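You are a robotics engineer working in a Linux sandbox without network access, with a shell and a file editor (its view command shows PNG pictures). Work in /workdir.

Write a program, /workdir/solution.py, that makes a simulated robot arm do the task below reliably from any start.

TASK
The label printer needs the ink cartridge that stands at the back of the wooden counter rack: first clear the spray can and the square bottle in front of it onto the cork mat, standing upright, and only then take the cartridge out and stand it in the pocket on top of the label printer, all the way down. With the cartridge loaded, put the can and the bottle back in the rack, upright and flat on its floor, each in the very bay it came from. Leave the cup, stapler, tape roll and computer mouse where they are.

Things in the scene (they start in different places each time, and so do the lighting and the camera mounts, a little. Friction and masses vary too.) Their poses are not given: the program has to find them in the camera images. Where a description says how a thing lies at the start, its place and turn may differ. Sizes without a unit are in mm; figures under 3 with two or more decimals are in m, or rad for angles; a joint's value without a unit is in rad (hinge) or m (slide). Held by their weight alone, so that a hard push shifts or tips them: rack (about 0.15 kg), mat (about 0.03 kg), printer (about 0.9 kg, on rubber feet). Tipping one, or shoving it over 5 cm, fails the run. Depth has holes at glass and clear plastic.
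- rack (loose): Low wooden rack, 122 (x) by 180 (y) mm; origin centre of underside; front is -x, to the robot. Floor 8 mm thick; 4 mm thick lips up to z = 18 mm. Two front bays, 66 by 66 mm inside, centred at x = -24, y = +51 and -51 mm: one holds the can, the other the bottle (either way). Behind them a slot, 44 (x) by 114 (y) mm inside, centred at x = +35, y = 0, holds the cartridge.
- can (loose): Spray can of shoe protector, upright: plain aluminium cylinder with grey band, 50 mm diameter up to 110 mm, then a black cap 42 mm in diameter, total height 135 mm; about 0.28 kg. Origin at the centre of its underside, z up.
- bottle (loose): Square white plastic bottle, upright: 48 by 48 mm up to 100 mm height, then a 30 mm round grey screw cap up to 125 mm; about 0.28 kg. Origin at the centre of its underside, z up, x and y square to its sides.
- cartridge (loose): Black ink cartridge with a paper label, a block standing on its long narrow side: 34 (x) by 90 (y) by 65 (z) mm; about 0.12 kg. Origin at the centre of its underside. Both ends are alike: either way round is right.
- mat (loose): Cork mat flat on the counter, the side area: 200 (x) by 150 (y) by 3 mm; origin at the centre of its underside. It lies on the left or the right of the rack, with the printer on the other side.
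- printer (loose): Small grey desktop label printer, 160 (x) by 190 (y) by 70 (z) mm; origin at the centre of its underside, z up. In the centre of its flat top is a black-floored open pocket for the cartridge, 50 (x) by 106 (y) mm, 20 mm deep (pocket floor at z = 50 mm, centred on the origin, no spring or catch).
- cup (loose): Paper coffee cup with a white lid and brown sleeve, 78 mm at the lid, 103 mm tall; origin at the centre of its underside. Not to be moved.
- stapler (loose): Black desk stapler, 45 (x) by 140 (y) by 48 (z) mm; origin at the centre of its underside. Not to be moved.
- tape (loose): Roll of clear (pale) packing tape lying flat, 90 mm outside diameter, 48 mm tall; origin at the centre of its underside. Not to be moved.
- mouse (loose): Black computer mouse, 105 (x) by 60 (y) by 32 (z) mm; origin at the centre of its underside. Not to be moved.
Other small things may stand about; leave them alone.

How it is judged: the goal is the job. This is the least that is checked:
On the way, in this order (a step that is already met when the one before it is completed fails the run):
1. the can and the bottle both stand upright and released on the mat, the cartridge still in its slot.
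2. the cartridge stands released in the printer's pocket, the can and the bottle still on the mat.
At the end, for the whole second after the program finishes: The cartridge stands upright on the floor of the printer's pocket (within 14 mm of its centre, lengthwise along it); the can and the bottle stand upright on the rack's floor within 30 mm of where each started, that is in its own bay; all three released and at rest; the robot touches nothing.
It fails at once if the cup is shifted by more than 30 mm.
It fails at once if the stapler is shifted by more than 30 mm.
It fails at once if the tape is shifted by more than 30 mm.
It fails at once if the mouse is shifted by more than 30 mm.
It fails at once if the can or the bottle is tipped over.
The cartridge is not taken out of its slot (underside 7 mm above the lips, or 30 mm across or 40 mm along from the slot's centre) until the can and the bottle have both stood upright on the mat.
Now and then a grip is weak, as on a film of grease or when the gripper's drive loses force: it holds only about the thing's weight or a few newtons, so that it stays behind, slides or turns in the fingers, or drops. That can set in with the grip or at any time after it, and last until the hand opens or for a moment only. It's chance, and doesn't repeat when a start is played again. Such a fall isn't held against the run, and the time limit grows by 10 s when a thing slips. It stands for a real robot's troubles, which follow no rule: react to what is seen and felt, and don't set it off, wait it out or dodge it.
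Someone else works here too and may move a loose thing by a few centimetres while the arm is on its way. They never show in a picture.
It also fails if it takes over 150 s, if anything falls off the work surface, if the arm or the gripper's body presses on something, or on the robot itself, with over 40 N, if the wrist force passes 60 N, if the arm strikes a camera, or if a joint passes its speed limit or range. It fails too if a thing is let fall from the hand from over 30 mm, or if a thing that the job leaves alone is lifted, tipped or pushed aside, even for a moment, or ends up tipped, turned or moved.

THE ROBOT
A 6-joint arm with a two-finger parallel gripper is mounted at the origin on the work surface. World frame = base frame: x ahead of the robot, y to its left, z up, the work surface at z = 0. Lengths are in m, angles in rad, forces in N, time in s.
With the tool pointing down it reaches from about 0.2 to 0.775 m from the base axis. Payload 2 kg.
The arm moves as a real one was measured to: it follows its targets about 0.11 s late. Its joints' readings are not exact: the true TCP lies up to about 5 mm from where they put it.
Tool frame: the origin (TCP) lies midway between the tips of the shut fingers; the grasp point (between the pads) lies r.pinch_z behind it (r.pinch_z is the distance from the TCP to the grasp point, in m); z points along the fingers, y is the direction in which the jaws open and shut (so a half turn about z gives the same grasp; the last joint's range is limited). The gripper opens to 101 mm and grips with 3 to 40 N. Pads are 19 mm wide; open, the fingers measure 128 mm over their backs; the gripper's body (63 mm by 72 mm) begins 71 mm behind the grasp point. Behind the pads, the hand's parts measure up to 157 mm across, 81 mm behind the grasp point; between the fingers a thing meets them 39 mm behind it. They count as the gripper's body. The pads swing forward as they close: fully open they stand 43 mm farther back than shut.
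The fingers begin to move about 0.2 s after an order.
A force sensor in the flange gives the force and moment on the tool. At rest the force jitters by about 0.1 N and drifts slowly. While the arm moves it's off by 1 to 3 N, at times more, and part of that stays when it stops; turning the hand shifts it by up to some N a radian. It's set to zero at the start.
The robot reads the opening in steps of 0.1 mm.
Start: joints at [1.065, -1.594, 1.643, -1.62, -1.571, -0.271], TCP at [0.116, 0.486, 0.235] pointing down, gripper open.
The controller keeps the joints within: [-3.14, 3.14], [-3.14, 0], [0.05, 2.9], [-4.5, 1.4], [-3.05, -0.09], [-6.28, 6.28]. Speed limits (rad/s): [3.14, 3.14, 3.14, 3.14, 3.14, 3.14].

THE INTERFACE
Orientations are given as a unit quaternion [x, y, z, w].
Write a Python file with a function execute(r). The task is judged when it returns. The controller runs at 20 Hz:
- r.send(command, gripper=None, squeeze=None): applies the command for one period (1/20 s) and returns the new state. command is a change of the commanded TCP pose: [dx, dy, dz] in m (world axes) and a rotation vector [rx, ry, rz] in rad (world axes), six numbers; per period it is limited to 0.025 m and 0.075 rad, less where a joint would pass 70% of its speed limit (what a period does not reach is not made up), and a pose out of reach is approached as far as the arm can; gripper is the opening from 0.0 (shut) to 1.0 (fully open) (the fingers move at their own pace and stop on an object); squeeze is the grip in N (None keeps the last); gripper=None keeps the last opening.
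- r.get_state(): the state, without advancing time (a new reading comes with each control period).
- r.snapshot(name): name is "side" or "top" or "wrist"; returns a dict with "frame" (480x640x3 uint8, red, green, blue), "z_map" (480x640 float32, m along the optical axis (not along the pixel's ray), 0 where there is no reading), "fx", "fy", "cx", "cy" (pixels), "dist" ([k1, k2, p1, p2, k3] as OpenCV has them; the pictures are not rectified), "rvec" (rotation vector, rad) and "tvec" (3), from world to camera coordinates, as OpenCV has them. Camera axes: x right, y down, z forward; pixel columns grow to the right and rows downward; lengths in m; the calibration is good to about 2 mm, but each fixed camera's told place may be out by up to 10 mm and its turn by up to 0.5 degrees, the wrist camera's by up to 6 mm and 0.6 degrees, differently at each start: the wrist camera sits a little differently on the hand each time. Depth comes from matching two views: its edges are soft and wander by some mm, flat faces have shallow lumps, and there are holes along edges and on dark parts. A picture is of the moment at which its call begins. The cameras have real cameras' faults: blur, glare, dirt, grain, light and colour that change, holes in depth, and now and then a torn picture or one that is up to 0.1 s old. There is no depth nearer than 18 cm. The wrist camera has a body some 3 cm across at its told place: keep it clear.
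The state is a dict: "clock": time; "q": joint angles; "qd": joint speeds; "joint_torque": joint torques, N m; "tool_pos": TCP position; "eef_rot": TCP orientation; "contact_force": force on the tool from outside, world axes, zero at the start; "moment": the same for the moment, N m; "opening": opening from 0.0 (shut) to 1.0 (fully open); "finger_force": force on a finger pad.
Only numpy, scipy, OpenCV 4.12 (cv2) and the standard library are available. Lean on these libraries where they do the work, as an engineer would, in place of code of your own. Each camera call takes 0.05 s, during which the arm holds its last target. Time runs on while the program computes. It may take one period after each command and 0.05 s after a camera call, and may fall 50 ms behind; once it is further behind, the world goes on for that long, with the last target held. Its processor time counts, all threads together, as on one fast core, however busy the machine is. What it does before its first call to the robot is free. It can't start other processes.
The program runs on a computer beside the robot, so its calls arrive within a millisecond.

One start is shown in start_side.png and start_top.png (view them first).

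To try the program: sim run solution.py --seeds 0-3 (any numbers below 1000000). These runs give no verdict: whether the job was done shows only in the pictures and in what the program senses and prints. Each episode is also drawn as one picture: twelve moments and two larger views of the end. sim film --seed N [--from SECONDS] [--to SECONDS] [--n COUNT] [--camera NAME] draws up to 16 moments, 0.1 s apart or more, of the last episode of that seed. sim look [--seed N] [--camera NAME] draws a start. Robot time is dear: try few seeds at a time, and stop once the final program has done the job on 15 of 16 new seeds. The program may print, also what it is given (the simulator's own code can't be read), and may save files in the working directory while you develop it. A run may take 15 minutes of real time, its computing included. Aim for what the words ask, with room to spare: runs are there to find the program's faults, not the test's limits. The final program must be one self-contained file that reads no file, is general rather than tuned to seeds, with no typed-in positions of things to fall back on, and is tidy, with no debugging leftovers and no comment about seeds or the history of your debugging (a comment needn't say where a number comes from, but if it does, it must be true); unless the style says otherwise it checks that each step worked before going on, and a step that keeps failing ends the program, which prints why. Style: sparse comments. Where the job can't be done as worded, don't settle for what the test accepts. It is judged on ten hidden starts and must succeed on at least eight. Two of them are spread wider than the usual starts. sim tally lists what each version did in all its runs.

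View /workdir/start_side.png

View /workdir/start_top.png

```bash
cd /workdir; ls -la; sim --help; sim run --help; sim look --help; sim film --help; nproc; python3 -c "import cv2,scipy,numpy;print(cv2.__version__,scipy.__version__,numpy.__version__)"; python3 -c "import matplotlib"
```

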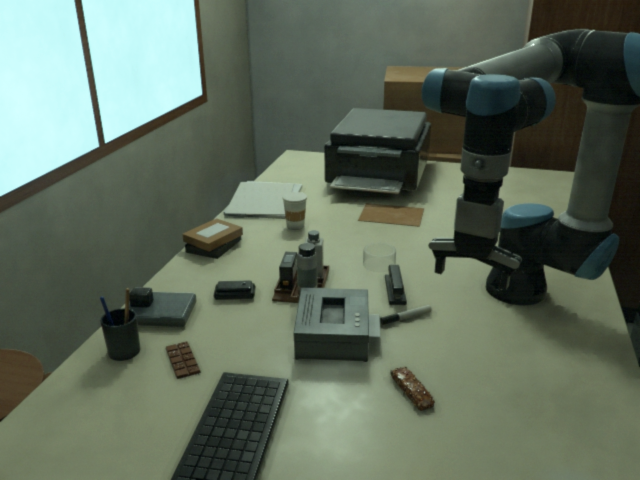

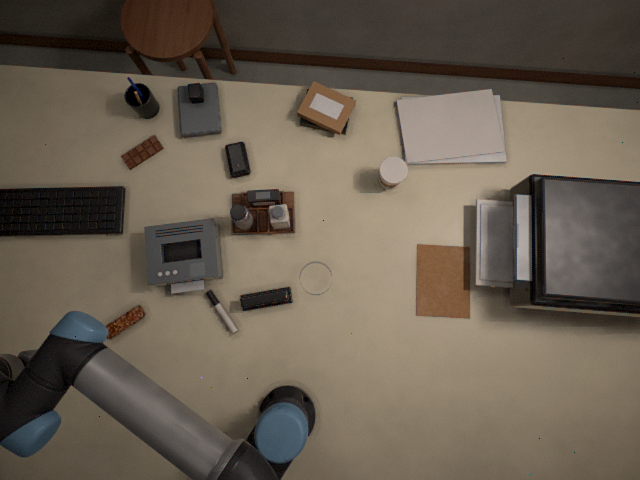

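```text
total 752
drwxr-xr-x  3 agent agent   4096 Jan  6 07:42 .
drwxr-xr-x 23 root  root    4096 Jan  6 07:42 ..
drwxr-xr-x  2 agent agent   4096 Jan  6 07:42 pics
-rw-r--r--  1 agent agent 341574 Jan  1  1970 start_side.png
-rw-r--r--  1 agent agent 410222 Jan  1  1970 start_top.png
usage: sim [-h] {run,look,film,tally} ...

positional arguments:
  {run,look,film,tally}

options:
  -h, --help            show this help message and exit
usage: sim run [-h] [--seeds SEEDS] [--film] program

positional arguments:
  program

options:
  -h, --help     show this help message and exit
  --seeds SEEDS
  --film
usage: sim look [-h] [--seed SEED] [--camera CAMERA]

options:
  -h, --help       show this help message and exit
  --seed SEED
  --camera CAMERA
usage: sim film [-h] [--seed SEED] [--from START] [--to STOP] [--n N]
                [--camera CAMERA]

options:
  -h, --help       show this help message and exit
  --seed SEED
  --from START
  --to STOP
  --n N
  --camera CAMERA
4
4.12.0 1.16.1 2.3.5
Traceback (most recent call last):
  File "<string>", line 1, in <module>
    import matplotlib
ModuleNotFoundError: No module named 'matplotlib'
```

```bash
cd /workdir; for s in 0 1 2 3 4 5 6 7; do sim look --seed $s --camera top; done; sim look --seed 0 --camera wrist; ls pics; sim tally
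```

```text
picture: /workdir/pics/look_1.png
picture: /workdir/pics/look_2.png
picture: /workdir/pics/look_3.png
picture: /workdir/pics/look_4.png
picture: /workdir/pics/look_5.png
picture: /workdir/pics/look_6.png
picture: /workdir/pics/look_7.png
picture: /workdir/pics/look_8.png
picture: /workdir/pics/look_9.png
look_1.png
look_2.png
look_3.png
look_4.png
look_5.png
look_6.png
look_7.png
look_8.png
look_9.png
no runs yet
```

```bash
cd /workdir; python3 -c "
import cv2,numpy as np
I=[cv2.imread(f'pics/look_{i}.png') for i in range(1,10)]
print([i.shape for i in I])
cv2.imwrite('m.png',np.vstack([np.hstack(I[k:k+3]) for k in (0,3,6)]))"
```

View /workdir/m.png

```text
[(480, 640, 3), (480, 640, 3), (480, 640, 3), (480, 640, 3), (480, 640, 3), (480, 640, 3), (480, 640, 3), (480, 640, 3), (480, 640, 3)]
```

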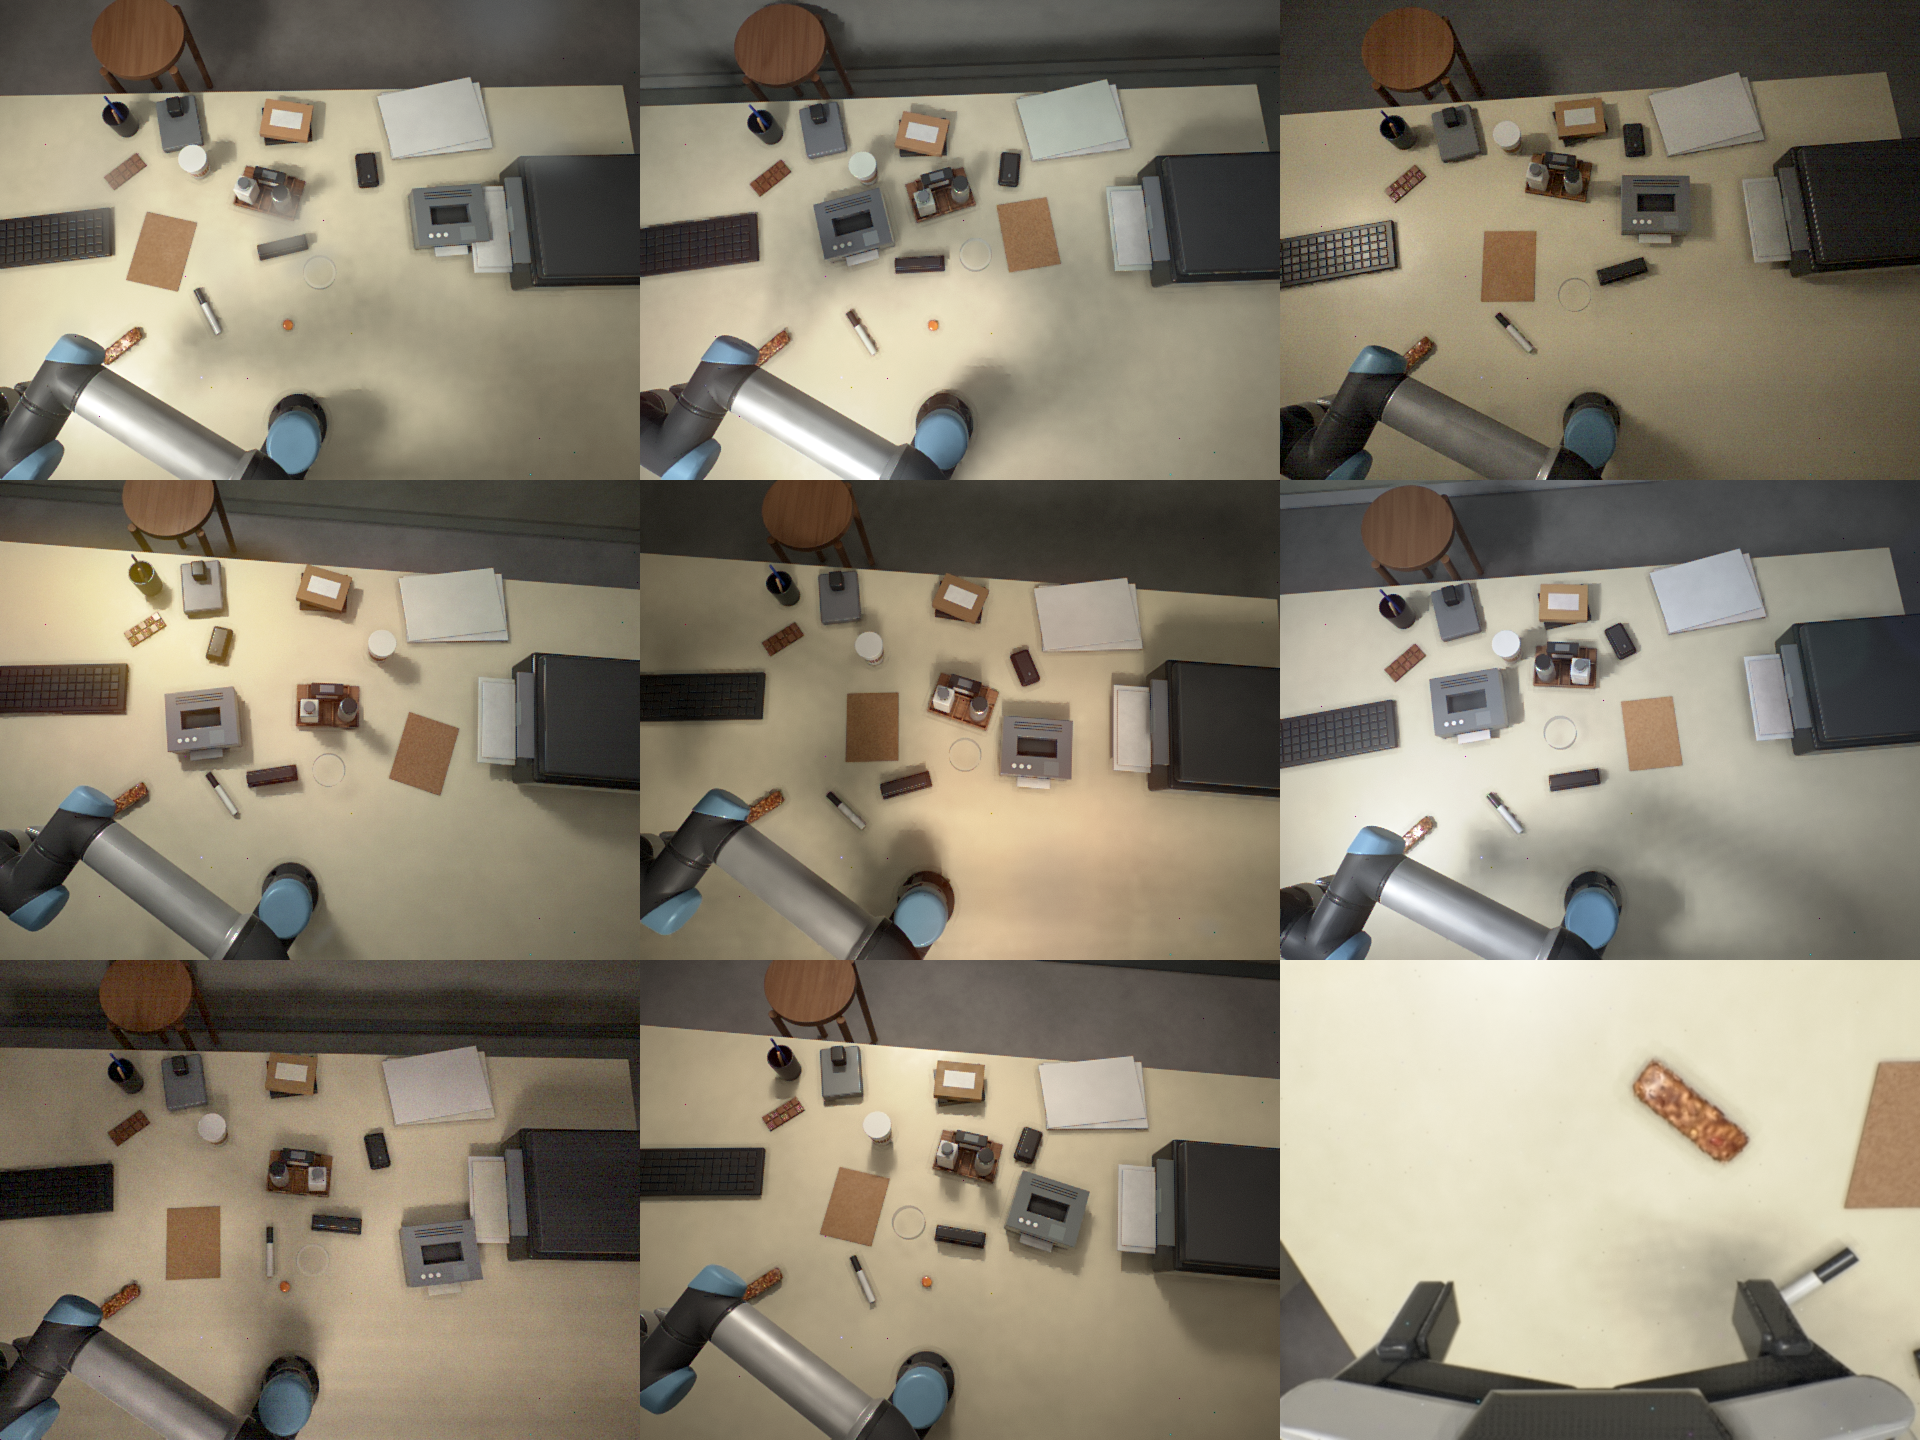

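```bash
cd /workdir; mkdir -p d; cat > cap.py <<'E'
import numpy as np, pickle, time, os
from scipy.spatial.transform import Rotation as R
def execute(r):
    s=r.get_state(); print(s, r.pinch_z, [a for a in dir(r) if a[0]!='_'])
    out=[]
    def snap(n):
        st=r.get_state(); out.append((n,st,r.snapshot(n)))
    for n in ['top','top','top','side','side','wrist']: snap(n)
    w=out[-1][2]; Rc=R.from_rotvec(np.ravel(w['rvec'])).as_matrix(); C=-Rc.T@np.ravel(w['tvec'])
    Rt=R.from_quat(s['eef_rot']).as_matrix()
    print('Rt',Rt.round(3),'cam in tool',(Rt.T@(C-s['tool_pos'])).round(4),(Rt.T@Rc.T).round(3))
    for n,_,w in (out[0],out[3],out[5]):
        Rc=R.from_rotvec(np.ravel(w['rvec'])).as_matrix()
        print(n,{k:w[k] for k in w if k not in('frame','z_map')},-Rc.T@np.ravel(w['tvec']))
    pickle.dump(out,open('d/cap_%d.pkl'%len(os.listdir('d')),'wb'))
E
sim run cap.py --seeds 0-5; ls d
```

```text
seed 0: ran (1.6 s)
  peaks (forces smoothed over 0.04 s; joint_speed as a share of its limit): {'wrist_N': 0.02, 'joint_speed': 0.0}
  printed:
    {'clock': 0.0, 'q': array([ 1.064688, -1.593912,  1.643424, -1.6203  , -1.5708  , -0.271332]), 'qd': array([ 0.00151289, -0.00101375, -0.00316326, -0.00128348, -0.00265951,
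           -0.00025359]), 'joint_torque': array([ 4.23293561e-02, -2.12011193e+01, -2.25196470e+01, -2.46587101e+00,
           -1.10458476e-02,  2.08986783e-02]), 'tool_pos': array([0.11631363, 0.48626689, 0.23498785]), 'eef_rot': array([ 7.85055875e-01,  6.19424953e-01, -3.13052458e-06,  3.30254494e-06]), 'contact_force': array([0., 0., 0.]), 'moment': array([-5.11991559e-05, -7.20388480e-04,  4.35770483e-04]), 'finger_force': 0.0, 'opening': 1.0} 0.015 ['Unreachable', 'get_state', 'pinch_z', 'send', 'snapshot']
    Rt [[ 0.233  0.973 -0.   ]
     [ 0.973 -0.233 -0.   ]
     [-0.     0.    -1.   ]] cam in tool [ 0.0973  0.0039 -0.1728] [[-0.001 -0.906 -0.422]
     [ 1.    -0.    -0.001]
     [ 0.001 -0.422  0.906]]
    top {'fx': 489.59, 'fy': 489.59, 'cx': 316.41, 'cy': 217.19, 'dist': array([0., 0., 0., 0., 0.]), 'rvec': array([ 2.07690918, -2.12890329,  0.23651107]), 'tvec': array([-0.04553917,  0.54534797,  1.2771307 ])} [ 0.24699409 -0.05515203  1.36619663]
    side {'fx': 613.2266666666667, 'fy': 613.0799999999999, 'cx': 313.91333333333336, 'cy': 242.42, 'dist': array([0., 0., 0., 0., 0.]), 'rvec': array([ 0.36856741, -2.523467  ,  1.59920932]), 'tvec': array([0.51078224, 0.12183906, 1.57708696])} [0.13002602 1.4636446  0.77703554]
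    wrist {'fx': 432.4, 'fy': 432.2, 'cx': 320.5, 'cy': 239.9, 'dist': array([-0.028 ,  0.0185,  0.    ,  0.    ,  0.    ]), 'rvec': array([-2.68889347,  0.31810677,  0.07193862]), 'tvec': array([-0.00290978,  0.36906734,  0.621949  ])} [0.14273538 0.57998012 0.40778597]
seed 1: ran (1.6 s)
  peaks (forces smoothed over 0.04 s; joint_speed as a share of its limit): {'wrist_N': 0.02, 'joint_speed': 0.0}
  printed:
    {'clock': 0.0, 'q': array([ 1.0647  , -1.593888,  1.6434  , -1.620312, -1.5708  , -0.271296]), 'qd': array([-7.15928989e-04,  5.57411964e-04, -2.68789051e-03, -7.62164134e-05,
            3.54258721e-03,  2.55866665e-03]), 'joint_torque': array([  0.05360663, -21.26931293, -22.49390834,  -2.45814801,
             0.04642062,   0.04852491]), 'tool_pos': array([0.11631468, 0.48628071, 0.23498929]), 'eef_rot': array([7.85063308e-01, 6.19415533e-01, 2.40359639e-06, 9.84348650e-07]), 'contact_force': array([0., 0., 0.]), 'moment': array([0.00834971, 0.00556615, 0.00314626]), 'finger_force': 0.0, 'opening': 1.0} 0.015 ['Unreachable', 'get_state', 'pinch_z', 'send', 'snapshot']
    Rt [[ 0.233  0.973  0.   ]
     [ 0.973 -0.233  0.   ]
     [ 0.     0.    -1.   ]] cam in tool [ 0.0973  0.0039 -0.1728] [[-0.001 -0.906 -0.422]
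     [ 1.    -0.    -0.001]
     [ 0.001 -0.422  0.906]]
    top {'fx': 489.59, 'fy': 489.59, 'cx': 316.41, 'cy': 217.19, 'dist': array([0., 0., 0., 0., 0.]), 'rvec': array([ 2.05640322, -2.13419831,  0.23378172]), 'tvec': array([-0.01773262,  0.53595028,  1.29630014])} [ 0.22454096 -0.04306954  1.38408005]
    side {'fx': 613.2266666666667, 'fy': 613.0799999999999, 'cx': 313.91333333333336, 'cy': 242.42, 'dist': array([0., 0., 0., 0., 0.]), 'rvec': array([ 0.30797977, -2.51801144,  1.58291121]), 'tvec': array([0.51311752, 0.10338107, 1.59786832])} [0.12970431 1.47755771 0.79193459]
    wrist {'fx': 432.4, 'fy': 432.2, 'cx': 320.5, 'cy': 239.9, 'dist': array([-0.028 ,  0.0185,  0.    ,  0.    ,  0.    ]), 'rvec': array([-2.68889347,  0.31810677,  0.07193862]), 'tvec': array([-0.00290582,  0.36906746,  0.62195015])} [0.14273167 0.57998163 0.40778697]
seed 2: ran (1.6 s)
  peaks (forces smoothed over 0.04 s; joint_speed as a share of its limit): {'wrist_N': 0.02, 'joint_speed': 0.0}
  printed:
    {'clock': 0.0, 'q': array([ 1.064724, -1.593888,  1.643412, -1.6203  , -1.570812, -0.271284]), 'qd': array([-0.00111785, -0.0014549 ,  0.00211398,  0.00122081,  0.00198087,
           -0.00262351]), 'joint_torque': array([ 4.25161759e-02, -2.13151534e+01, -2.25216793e+01, -2.46690773e+00,
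           -6.32707925e-03, -3.73632925e-02]), 'tool_pos': array([0.11630252, 0.48627435, 0.23498219]), 'eef_rot': array([ 7.85059592e-01,  6.19420243e-01, -6.34601481e-06,  1.11550474e-05]), 'contact_force': array([0., 0., 0.]), 'moment': array([-0.00012818,  0.00121303,  0.00091474]), 'finger_force': 0.0, 'opening': 1.0} 0.015 ['Unreachable', 'get_state', 'pinch_z', 'send', 'snapshot']
    Rt [[ 0.233  0.973  0.   ]
     [ 0.973 -0.233 -0.   ]
     [-0.     0.    -1.   ]] cam in tool [ 0.0973  0.0039 -0.1728] [[-0.001 -0.906 -0.422]
     [ 1.    -0.    -0.001]
     [ 0.001 -0.422  0.906]]
    top {'fx': 489.59, 'fy': 489.59, 'cx': 316.41, 'cy': 217.19, 'dist': array([0., 0., 0., 0., 0.]), 'rvec': array([ 2.01848277, -2.18707528,  0.25413455]), 'tvec': array([-0.01089537,  0.5522716 ,  1.30224938])} [ 0.23947693 -0.02802716  1.39385845]
    side {'fx': 613.2266666666667, 'fy': 613.0799999999999, 'cx': 313.91333333333336, 'cy': 242.42, 'dist': array([0., 0., 0., 0., 0.]), 'rvec': array([ 0.35567226, -2.52057555,  1.5765086 ]), 'tvec': array([0.53143719, 0.12370681, 1.60741525])} [0.12708436 1.48395315 0.81439871]
    wrist {'fx': 432.4, 'fy': 432.2, 'cx': 320.5, 'cy': 239.9, 'dist': array([-0.028 ,  0.0185,  0.    ,  0.    ,  0.    ]), 'rvec': array([-2.68889347,  0.31810677,  0.07193862]), 'tvec': array([-0.00289898,  0.36906454,  0.62194959])} [0.14272434 0.57998042 0.4077877 ]
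seed 3: ran (1.6 s)
  peaks (forces smoothed over 0.04 s; joint_speed as a share of its limit): {'wrist_N': 0.02, 'joint_speed': 0.0}
  printed:
    {'clock': 0.0, 'q': array([ 1.064712, -1.5939  ,  1.6434  , -1.6203  , -1.570776, -0.271296]), 'qd': array([-0.00164864,  0.00159962,  0.00041711,  0.00186239, -0.00060879,
           -0.00186663]), 'joint_torque': array([-1.00950811e-03, -2.13921700e+01, -2.25333951e+01, -2.40856427e+00,
            1.82130887e-02, -7.36067416e-03]), 'tool_pos': array([0.11629948, 0.48628173, 0.23499387]), 'eef_rot': array([ 7.85059592e-01,  6.19420243e-01, -2.23300696e-06, -1.00837214e-05]), 'contact_force': array([0., 0., 0.]), 'moment': array([-0.00657326,  0.00102955,  0.00501097]), 'finger_force': 0.0, 'opening': 1.0} 0.015 ['Unreachable', 'get_state', 'pinch_z', 'send', 'snapshot']
    Rt [[ 0.233  0.973 -0.   ]
     [ 0.973 -0.233  0.   ]
     [ 0.    -0.    -1.   ]] cam in tool [ 0.0973  0.0039 -0.1728] [[-0.001 -0.906 -0.422]
     [ 1.    -0.    -0.001]
     [ 0.001 -0.422  0.906]]
    top {'fx': 489.59, 'fy': 489.59, 'cx': 316.41, 'cy': 217.19, 'dist': array([0., 0., 0., 0., 0.]), 'rvec': array([ 2.19970943, -2.02980619,  0.215961  ]), 'tvec': array([-0.07852663,  0.52090368,  1.3156867 ])} [ 0.25204121 -0.04457639  1.39392495]
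    side {'fx': 613.2266666666667, 'fy': 613.0799999999999, 'cx': 313.91333333333336, 'cy': 242.42, 'dist': array([0., 0., 0., 0., 0.]), 'rvec': array([ 0.34672445, -2.49922723,  1.62760046]), 'tvec': array([0.49564156, 0.14576827, 1.60529031])} [0.10948315 1.49133343 0.77961784]
    wrist {'fx': 432.4, 'fy': 432.2, 'cx': 320.5, 'cy': 239.9, 'dist': array([-0.028 ,  0.0185,  0.    ,  0.    ,  0.    ]), 'rvec': array([-2.68889347,  0.31810677,  0.07193862]), 'tvec': array([-0.00290653,  0.3690673 ,  0.62194982])} [0.1427323  0.57998118 0.40778673]
seed 4: ran (1.6 s)
  peaks (forces smoothed over 0.04 s; joint_speed as a share of its limit): {'wrist_N': 0.02, 'joint_speed': 0.0}
  printed:
    {'clock': 0.0, 'q': array([ 1.0647  , -1.593888,  1.643412, -1.620288, -1.570788, -0.271296]), 'qd': array([-0.00045108,  0.00075247, -0.00085236, -0.00138074, -0.00145967,
            0.00051309]), 'joint_torque': array([  0.03344685, -21.35550298, -22.53362805,  -2.44628489,
            -0.05283498,  -0.02836079]), 'tool_pos': array([0.11630525, 0.48627194, 0.23498099]), 'eef_rot': array([ 7.85063308e-01,  6.19415533e-01, -1.65168002e-05,  2.40512122e-06]), 'contact_force': array([0., 0., 0.]), 'moment': array([ 0.00116605, -0.00218089,  0.01020551]), 'finger_force': 0.0, 'opening': 1.0} 0.015 ['Unreachable', 'get_state', 'pinch_z', 'send', 'snapshot']
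    Rt [[ 0.233  0.973 -0.   ]
     [ 0.973 -0.233 -0.   ]
     [-0.    -0.    -1.   ]] cam in tool [ 0.0973  0.0039 -0.1728] [[-0.001 -0.906 -0.422]
     [ 1.    -0.    -0.001]
     [ 0.001 -0.422  0.906]]
    top {'fx': 489.59, 'fy': 489.59, 'cx': 316.41, 'cy': 217.19, 'dist': array([0., 0., 0., 0., 0.]), 'rvec': array([ 2.16892619, -2.02247972,  0.23829191]), 'tvec': array([-0.07696005,  0.53321752,  1.29786889])} [ 0.22641732 -0.05675319  1.38572065]
    side {'fx': 613.2266666666667, 'fy': 613.0799999999999, 'cx': 313.91333333333336, 'cy': 242.42, 'dist': array([0., 0., 0., 0., 0.]), 'rvec': array([ 0.32642066, -2.54391762,  1.58494951]), 'tvec': array([0.49495746, 0.12295246, 1.58469691])} [0.14515269 1.44903738 0.80658903]
    wrist {'fx': 432.4, 'fy': 432.2, 'cx': 320.5, 'cy': 239.9, 'dist': array([-0.028 ,  0.0185,  0.    ,  0.    ,  0.    ]), 'rvec': array([-2.68889347,  0.31810677,  0.07193862]), 'tvec': array([-0.00290644,  0.36906807,  0.6219505 ])} [0.14273244 0.57998216 0.40778702]
seed 5: ran (1.6 s)
  peaks (forces smoothed over 0.04 s; joint_speed as a share of its limit): {'wrist_N': 0.02, 'joint_speed': 0.0}
  printed:
    {'clock': 0.0, 'q': array([ 1.064712, -1.593912,  1.6434  , -1.620324, -1.570788, -0.27132 ]), 'qd': array([ 0.00077697,  0.00339079, -0.00150694, -0.00281876,  0.00102127,
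           -0.00030426]), 'joint_torque': array([  0.03859081, -21.4508156 , -22.58571607,  -2.42231576,
            -0.06679261,   0.02430815]), 'tool_pos': array([0.11630645, 0.48628603, 0.23500205]), 'eef_rot': array([ 7.85052158e-01,  6.19429664e-01,  1.66875191e-05, -1.15044072e-05]), 'contact_force': array([0., 0., 0.]), 'moment': array([-0.00982169, -0.0034544 , -0.00083793]), 'finger_force': 0.0, 'opening': 1.0} 0.015 ['Unreachable', 'get_state', 'pinch_z', 'send', 'snapshot']
    Rt [[ 0.233  0.973  0.   ]
     [ 0.973 -0.233  0.   ]
     [ 0.     0.    -1.   ]] cam in tool [ 0.0973  0.0039 -0.1728] [[-0.001 -0.906 -0.423]
     [ 1.    -0.    -0.001]
     [ 0.001 -0.423  0.906]]
    top {'fx': 489.59, 'fy': 489.59, 'cx': 316.41, 'cy': 217.19, 'dist': array([0., 0., 0., 0., 0.]), 'rvec': array([ 2.00948366, -2.20023297,  0.2423227 ]), 'tvec': array([-0.00684156,  0.53561251,  1.28822979])} [ 0.23657119 -0.03253194  1.37456877]
    side {'fx': 613.2266666666667, 'fy': 613.0799999999999, 'cx': 313.91333333333336, 'cy': 242.42, 'dist': array([0., 0., 0., 0., 0.]), 'rvec': array([ 0.30969091, -2.50232755,  1.58564677]), 'tvec': array([0.5109157 , 0.12124543, 1.59627303])} [0.1105288  1.47385461 0.7995992 ]
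    wrist {'fx': 432.4, 'fy': 432.2, 'cx': 320.5, 'cy': 239.9, 'dist': array([-0.028 ,  0.0185,  0.    ,  0.    ,  0.    ]), 'rvec': array([-2.68889347,  0.31810677,  0.07193862]), 'tvec': array([-0.00290144,  0.36906458,  0.62194894])} [0.14272668 0.57997962 0.40778708]
6 run
cap_0.pkl
cap_1.pkl
cap_2.pkl
cap_3.pkl
cap_4.pkl
cap_5.pkl
```

```bash
cd /workdir; cat > v.py <<'E'
import numpy as np, cv2, pickle
from scipy.spatial.transform import Rotation as R
def cloud(w):
    K=np.array([[w['fx'],0,w['cx']],[0,w['fy'],w['cy']],[0,0,1]])
    u,v=np.meshgrid(np.arange(640.),np.arange(480.))
    n=cv2.undistortPoints(np.stack([u,v],-1).reshape(-1,1,2),K,np.array(w['dist'])).reshape(480,640,2)
    P=np.dstack([n,np.ones((480,640))])*w['z_map'][...,None]
    Rc=cv2.Rodrigues(np.array(w['rvec'],float))[0]
    return (P-np.ravel(w['tvec']))@Rc
def hv(w,lo=-.01,hi=.15):
    P=cloud(w); h=cv2.applyColorMap(np.clip((P[...,2]-lo)/(hi-lo)*255,0,255).astype('u1'),cv2.COLORMAP_TURBO); h[w['z_map']==0]=0
    return h
E
python3 -c "
from v import *
rows=[]
for i in (0,2,3):
    o=pickle.load(open(f'd/cap_{i}.pkl','rb'))
    w=o[0][2]
    c=lambda a:cv2.resize(a[100:340,110:510],None,fx=2.2,fy=2.2,interpolation=0)
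    rows.append(np.hstack([c(w['frame'][...,::-1]),c(hv(w))]))
cv2.imwrite('m.png',np.vstack(rows))
w=o[5][2];w2=o[3][2]
cv2.imwrite('m2.png',np.vstack([np.hstack([w['frame'][...,::-1],hv(w,-.01,.35)]),np.hstack([w2['frame'][...,::-1],hv(w2)])]))
"
```

View /workdir/m.png

View /workdir/m2.png

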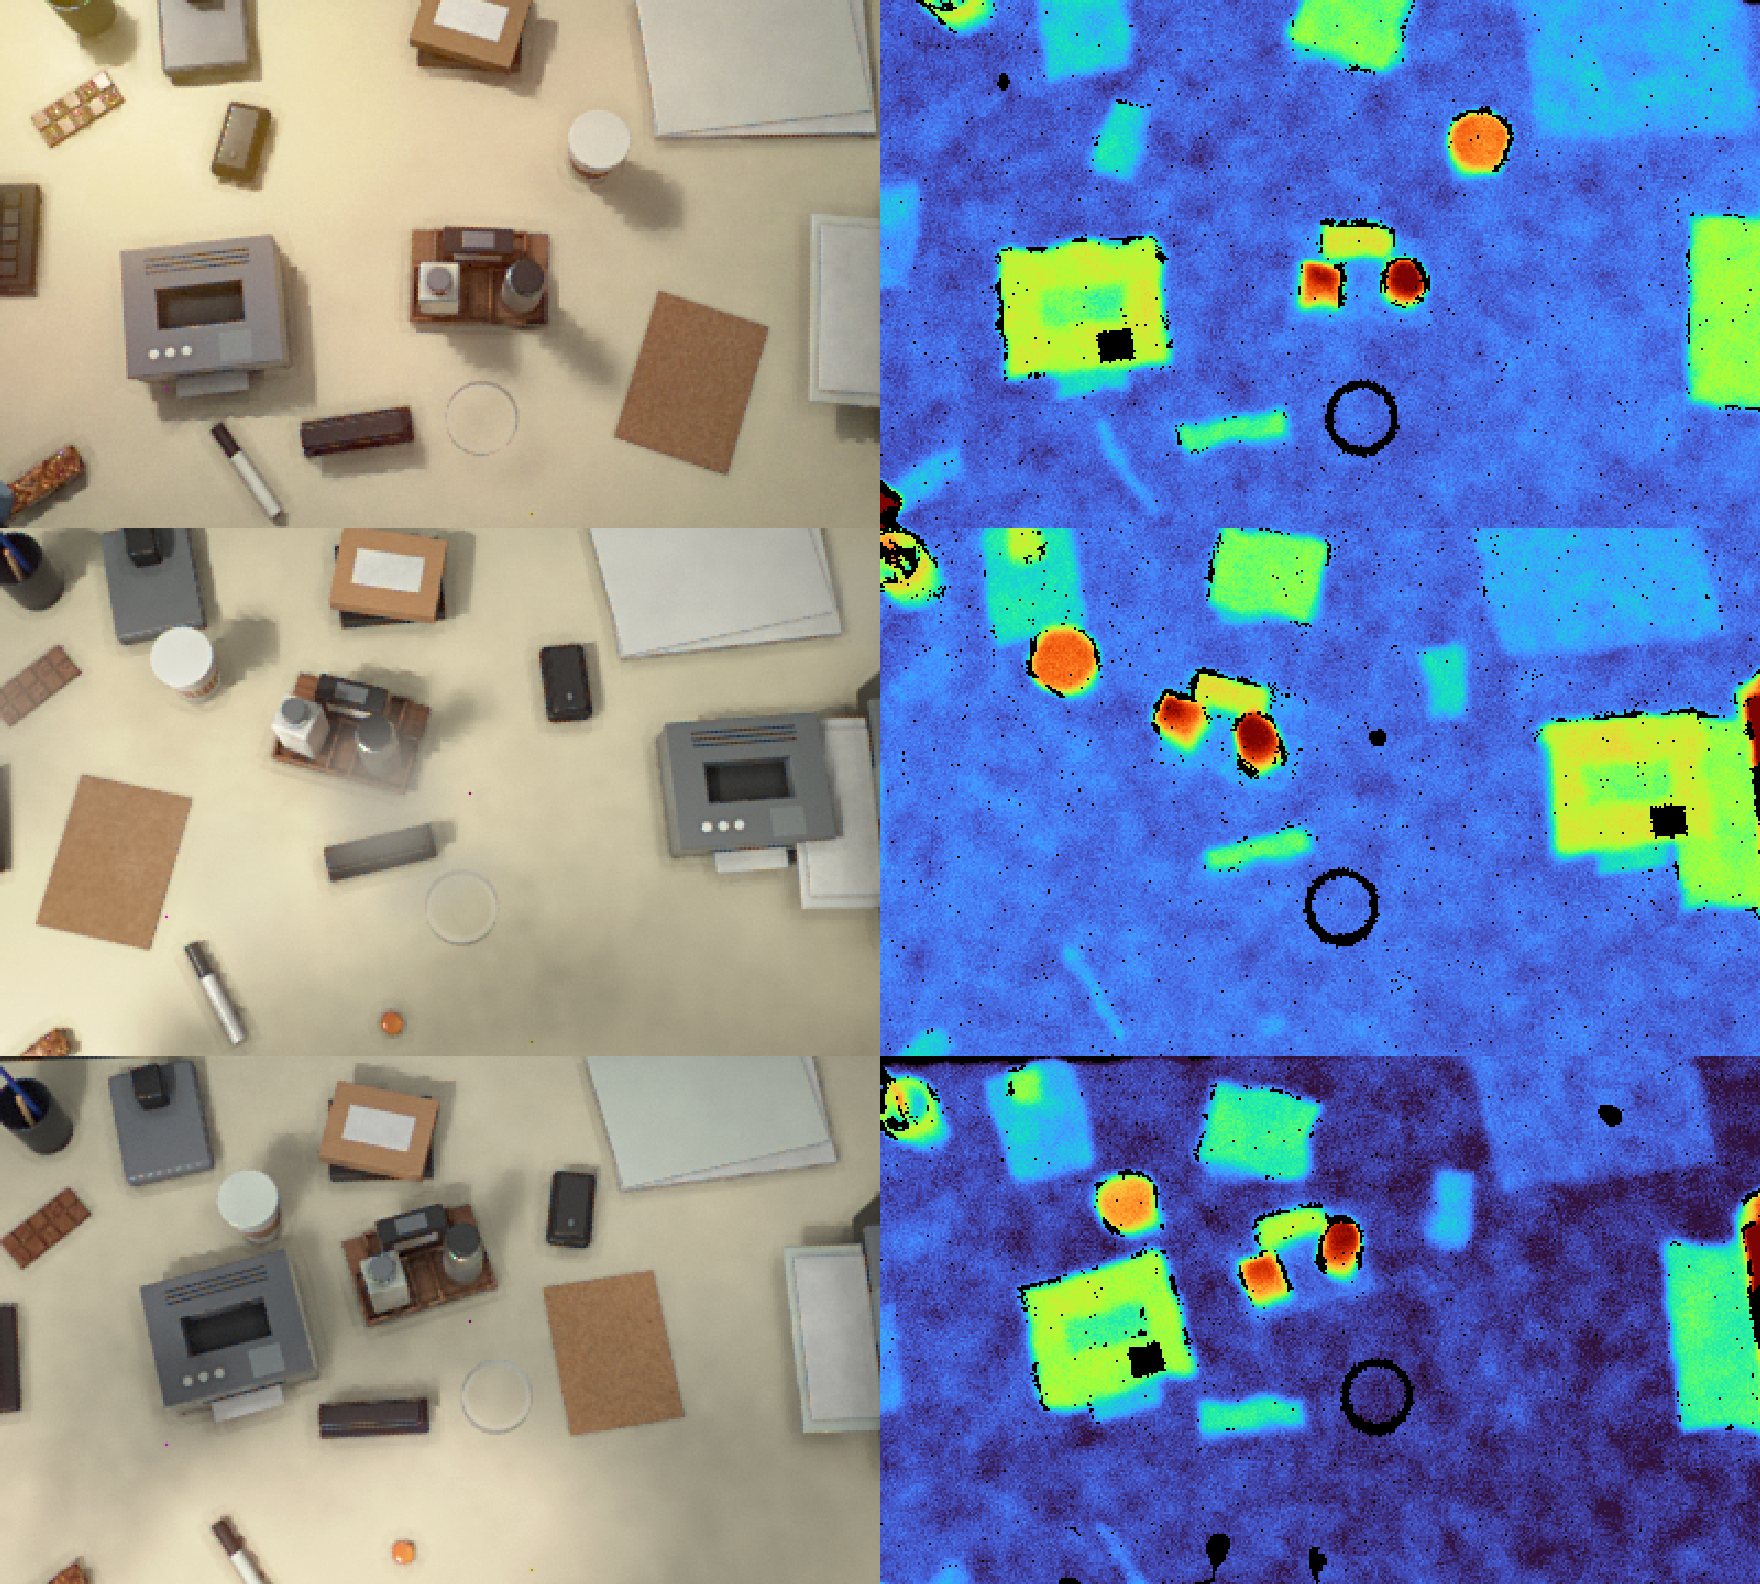

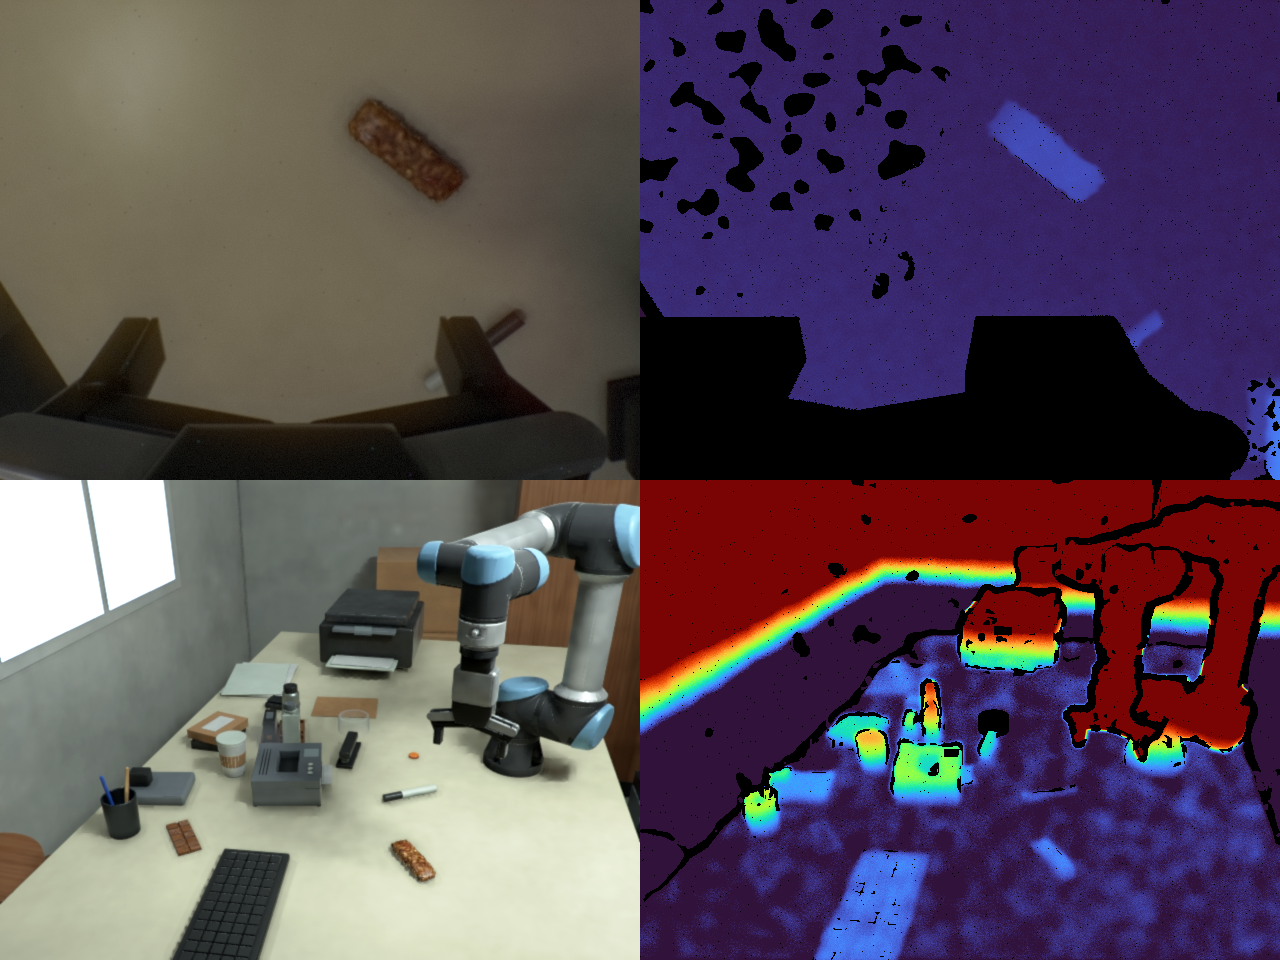

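```bash
cd /workdir; cat > base.py <<'E'
import numpy as np
import cv2
from scipy import ndimage, optimize
from scipy.spatial.transform import Rotation

def rot2(a):
    return np.array([[np.cos(a), -np.sin(a)], [np.sin(a), np.cos(a)]])
def wrap(a, period=2*np.pi):
    return (a + period/2) % period - period/2
def down(yaw):
    c, s = np.cos(yaw), np.sin(yaw)
    return Rotation.from_matrix([[c, s, 0], [s, -c, 0], [0, 0, -1]])
_rays = {}
class View:
    def __init__(self, shot, shift=np.zeros(3)):
        self.rgb = shot['frame']
        self.K = np.array([[shot['fx'], 0, shot['cx']], [0, shot['fy'], shot['cy']], [0, 0, 1.]])
        self.dist = np.array(shot['dist'], float)
        self.R = cv2.Rodrigues(np.array(shot['rvec'], float))[0]
        self.C = -self.R.T @ np.ravel(shot['tvec']) + shift
        key = self.K.tobytes()
        if key not in _rays:
            uv = np.dstack(np.meshgrid(np.arange(640.), np.arange(480.)))
            n = cv2.undistortPoints(uv.reshape(-1, 1, 2), self.K, self.dist).reshape(480, 640, 2)
            _rays[key] = np.dstack([n, np.ones((480, 640))]).astype(np.float32)
        self.ok = shot['z_map'] > 0
        local = _rays[key] * shot['z_map'][..., None]
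        self.level(local[::6, ::6][self.ok[::6, ::6]])
        self.P = local @ self.R.astype(np.float32) + self.C.astype(np.float32)
    def level(self, local):
        p = local @ self.R + self.C
        p = p[(np.abs(p[:, 2]) < .03) & (np.hypot(p[:,0]-.4, p[:, 1]) < .75)]
        A = np.c_[p[:, :2] - self.C[:2], np.ones(len(p))]
        n, e = np.histogram(p[:, 2], 15, (-.03, .03))
        c = np.array([0, 0, e[n.argmax()] + .002])
        for tol in (.008, .006, .004, .003, .003):
            m = np.abs(A @ c - p[:, 2]) < tol*max(1,self.C[2]*1.3)
            c = np.linalg.lstsq(A[m], p[m, 2], rcond=None)[0]
        self.fit=c
        self.R = self.R @ Rotation.from_rotvec([-c[1], c[0], 0]).as_matrix().T
        self.C = self.C - [0, 0, c[2]]
    def project(self, X):
        c = (X - self.C) @ self.R.T
        n = c[..., :2] / c[..., 2:]
        r2 = np.minimum((n*n).sum(-1, keepdims=True),2)
        n = n * (1 + self.dist[0]*r2 + self.dist[1]*r2*r2)
        return (n * [self.K[0,0], self.K[1,1]] + self.K[:2, 2]).astype(np.float32)
    def ortho(self, img, lo, hi, z, res):
        X, Y = np.meshgrid(np.arange(lo[0], hi[0], res), np.arange(lo[1], hi[1], res), indexing='ij')
        uv = self.project(np.dstack([X, Y, np.full_like(X, z)]))
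        return cv2.remap(img, uv, None, cv2.INTER_LINEAR)
    def heights(self, lo, hi, res):
        shape = (len(np.arange(lo[0], hi[0], res)), len(np.arange(lo[1], hi[1], res)))
        p = self.P[self.ok]
        ij = np.rint((p[:, :2] - lo) / res).astype(int)
        m = ((ij >= 0) & (ij < shape)).all(1)
        H = np.full(shape, -1, np.float32)
        np.maximum.at(H, (ij[m, 0], ij[m, 1]), p[m, 2])
        return H
def box(x, y, cx, cy, sx, sy):
    return (np.abs(x-cx) < sx/2) & (np.abs(y-cy) < sy/2)
def search(layers, kernels, lo, res, half, yaws):
    g = np.arange(-int(half/res), int(half/res)+1)*res
    X, Y = np.meshgrid(g, g, indexing='ij')
    best = (-np.inf,)
    for a in yaws:
        x, y = X*np.cos(a)+Y*np.sin(a), Y*np.cos(a)-X*np.sin(a)
        s = sum(cv2.filter2D(l.astype(np.float32), -1, (w*k/k.sum()).astype(np.float32), borderType=cv2.BORDER_CONSTANT) for l, (w, k) in zip(layers, kernels(x, y)))
        ij = np.unravel_index(s.argmax(), s.shape)
        if s[ij] > best[0]:
            best = (s[ij], np.r_[lo + np.array(ij)*res, a])
    return best
def coarse(v):
    lo, hi, res = np.array([.15, -.65]), np.array([.85, .65]), .005
    H = v.heights(lo, hi, res)
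    band = lambda a, b: (H > a) & (H < b)
    yaws = np.radians(np.arange(-60, 61, 5))
    rack = search([band(.09, .16), band(.055, .09), H > .05], lambda x, y: [(.6, box(x, abs(y), -.024, .051, .042, .042)), (.4, box(x, y, .035, 0, .03, .085)), (-1, box(x, y, 0, 0, .15, .21) & ~box(x, y, 0, 0, .122, .18))], lo, res, .13, yaws)
    yaws = np.radians(np.arange(-90, 90, 5))
    pr = search([band(.06, .085), band(.035, .061), band(.05, 1)], lambda x, y: [(.7, box(x, y, 0, 0, .16, .19) & ~box(x, y, 0, 0, .05, .106)), (.3, box(x, y, 0, 0, .04, .096)), (-.5, box(x, y, 0, 0, .2, .23) & ~box(x, y, 0, 0, .17, .2))], lo, res, .155, yaws)
    rgb = v.ortho(cv2.GaussianBlur(v.rgb, (0, 0), 1), lo, hi, .003, res).astype(np.float32) + 4
    red = np.log(rgb[..., 0] / rgb[..., 1]) + .3*np.log(rgb[..., 1] / rgb[..., 2])
    flat = band(-.02, .012)
    red = np.clip((red - np.median(red[flat])) / .25, 0, 1) * (H < .015)
    mat = search([red, red], lambda x, y: [(1, box(x, y, 0, 0, .2, .15)), (-1, box(x, y, 0, 0, .23, .18) & ~box(x, y, 0, 0, .2, .15))], lo, res, .15, yaws)
    return rack, pr, mat, red, H
E
python3 -c "
from base import *
import pickle,time
ims=[]
for i in range(6):
    o=pickle.load(open(f'd/cap_{i}.pkl','rb'))
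    for k in (0,1):
        t=time.process_time();v=View(o[k][2]);c=coarse(v)
        print(i,v.fit.round(4),[(round(float(a),2),b.round(3)) for a,b in c[:3]],round(time.process_time()-t,2))
    print(View(o[5][2]).fit.round(4))
    ims.append(np.hstack([c[3],np.clip(c[4]/.15,0,1)]))
cv2.imwrite('m.png',np.vstack(ims)*255)
"
```

View /workdir/m.png

```text
0 [-0.0006 -0.0052  0.0101] [(0.91, array([ 0.515, -0.06 ,  0.175])), (0.9, array([0.44 , 0.28 , 0.175])), (0.92, array([ 0.4  , -0.345, -0.262]))] 0.57
0 [ 0.     -0.0057  0.0102] [(0.93, array([ 0.51 , -0.065,  0.087])), (0.9, array([0.44 , 0.28 , 0.175])), (0.91, array([ 0.4  , -0.345, -0.262]))] 0.51
[-0.0103 -0.0084 -0.0006]
1 [0.0053 0.0008 0.002 ] [(0.94, array([ 0.685,  0.045, -0.262])), (0.88, array([ 0.57 , -0.225,  0.   ])), (0.88, array([ 0.435,  0.205, -0.087]))] 0.52
1 [0.0051 0.0011 0.0019] [(0.93, array([ 0.685,  0.045, -0.262])), (0.86, array([ 0.57 , -0.225, -0.087])), (0.88, array([ 0.435,  0.205, -0.087]))] 0.51
[ 0.0002 -0.0091 -0.0059]
2 [-0.0017  0.0022  0.0121] [(0.94, array([ 0.635,  0.075, -0.262])), (0.77, array([ 0.54 , -0.425,  0.   ])), (0.86, array([ 0.475,  0.37 , -0.262]))] 0.51
2 [-0.0009  0.0016  0.0121] [(0.91, array([ 0.635,  0.075, -0.349])), (0.76, array([ 0.54 , -0.425,  0.   ])), (0.85, array([ 0.47 ,  0.37 , -0.262]))] 0.51
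[-0.0133 -0.0066 -0.0017]
3 [-0.0012  0.0073 -0.0001] [(0.95, array([0.62 , 0.   , 0.262])), (0.86, array([0.53 , 0.24 , 0.262])), (0.89, array([ 0.495, -0.25 ,  0.087]))] 0.49
3 [-0.0009  0.0074 -0.0001] [(0.97, array([0.62 , 0.   , 0.262])), (0.89, array([0.53 , 0.24 , 0.262])), (0.89, array([ 0.495, -0.25 ,  0.087]))] 0.49
[-0.0087 -0.0088 -0.0023]
4 [-0.0032  0.0004 -0.0097] [(0.96, array([ 0.545, -0.055, -0.175])), (0.9, array([ 0.42, -0.27,  0.  ])), (0.9, array([0.455, 0.195, 0.087]))] 0.53
4 [-0.003   0.0011 -0.01  ] [(0.94, array([ 0.545, -0.055, -0.175])), (0.94, array([ 0.42, -0.27,  0.  ])), (0.92, array([0.455, 0.195, 0.087]))] 0.5
[-0.0083 -0.0102 -0.0084]
5 [-0.0006  0.0004  0.0004] [(0.95, array([ 0.645,  0.03 , -0.087])), (0.9, array([0.555, 0.3  , 0.087])), (0.84, array([ 0.43 , -0.2  ,  0.087]))] 0.5
5 [-0.0003  0.0004  0.0003] [(0.92, array([ 0.645,  0.03 , -0.087])), (0.89, array([0.55 , 0.3  , 0.087])), (0.84, array([ 0.43 , -0.2  ,  0.087]))] 0.49
[-0.004  -0.0069 -0.0073]
[ WARN:0@6.614] global loadsave.cpp:1063 imwrite_ Unsupported depth image for selected encoder is fallbacked to CV_8U.
```

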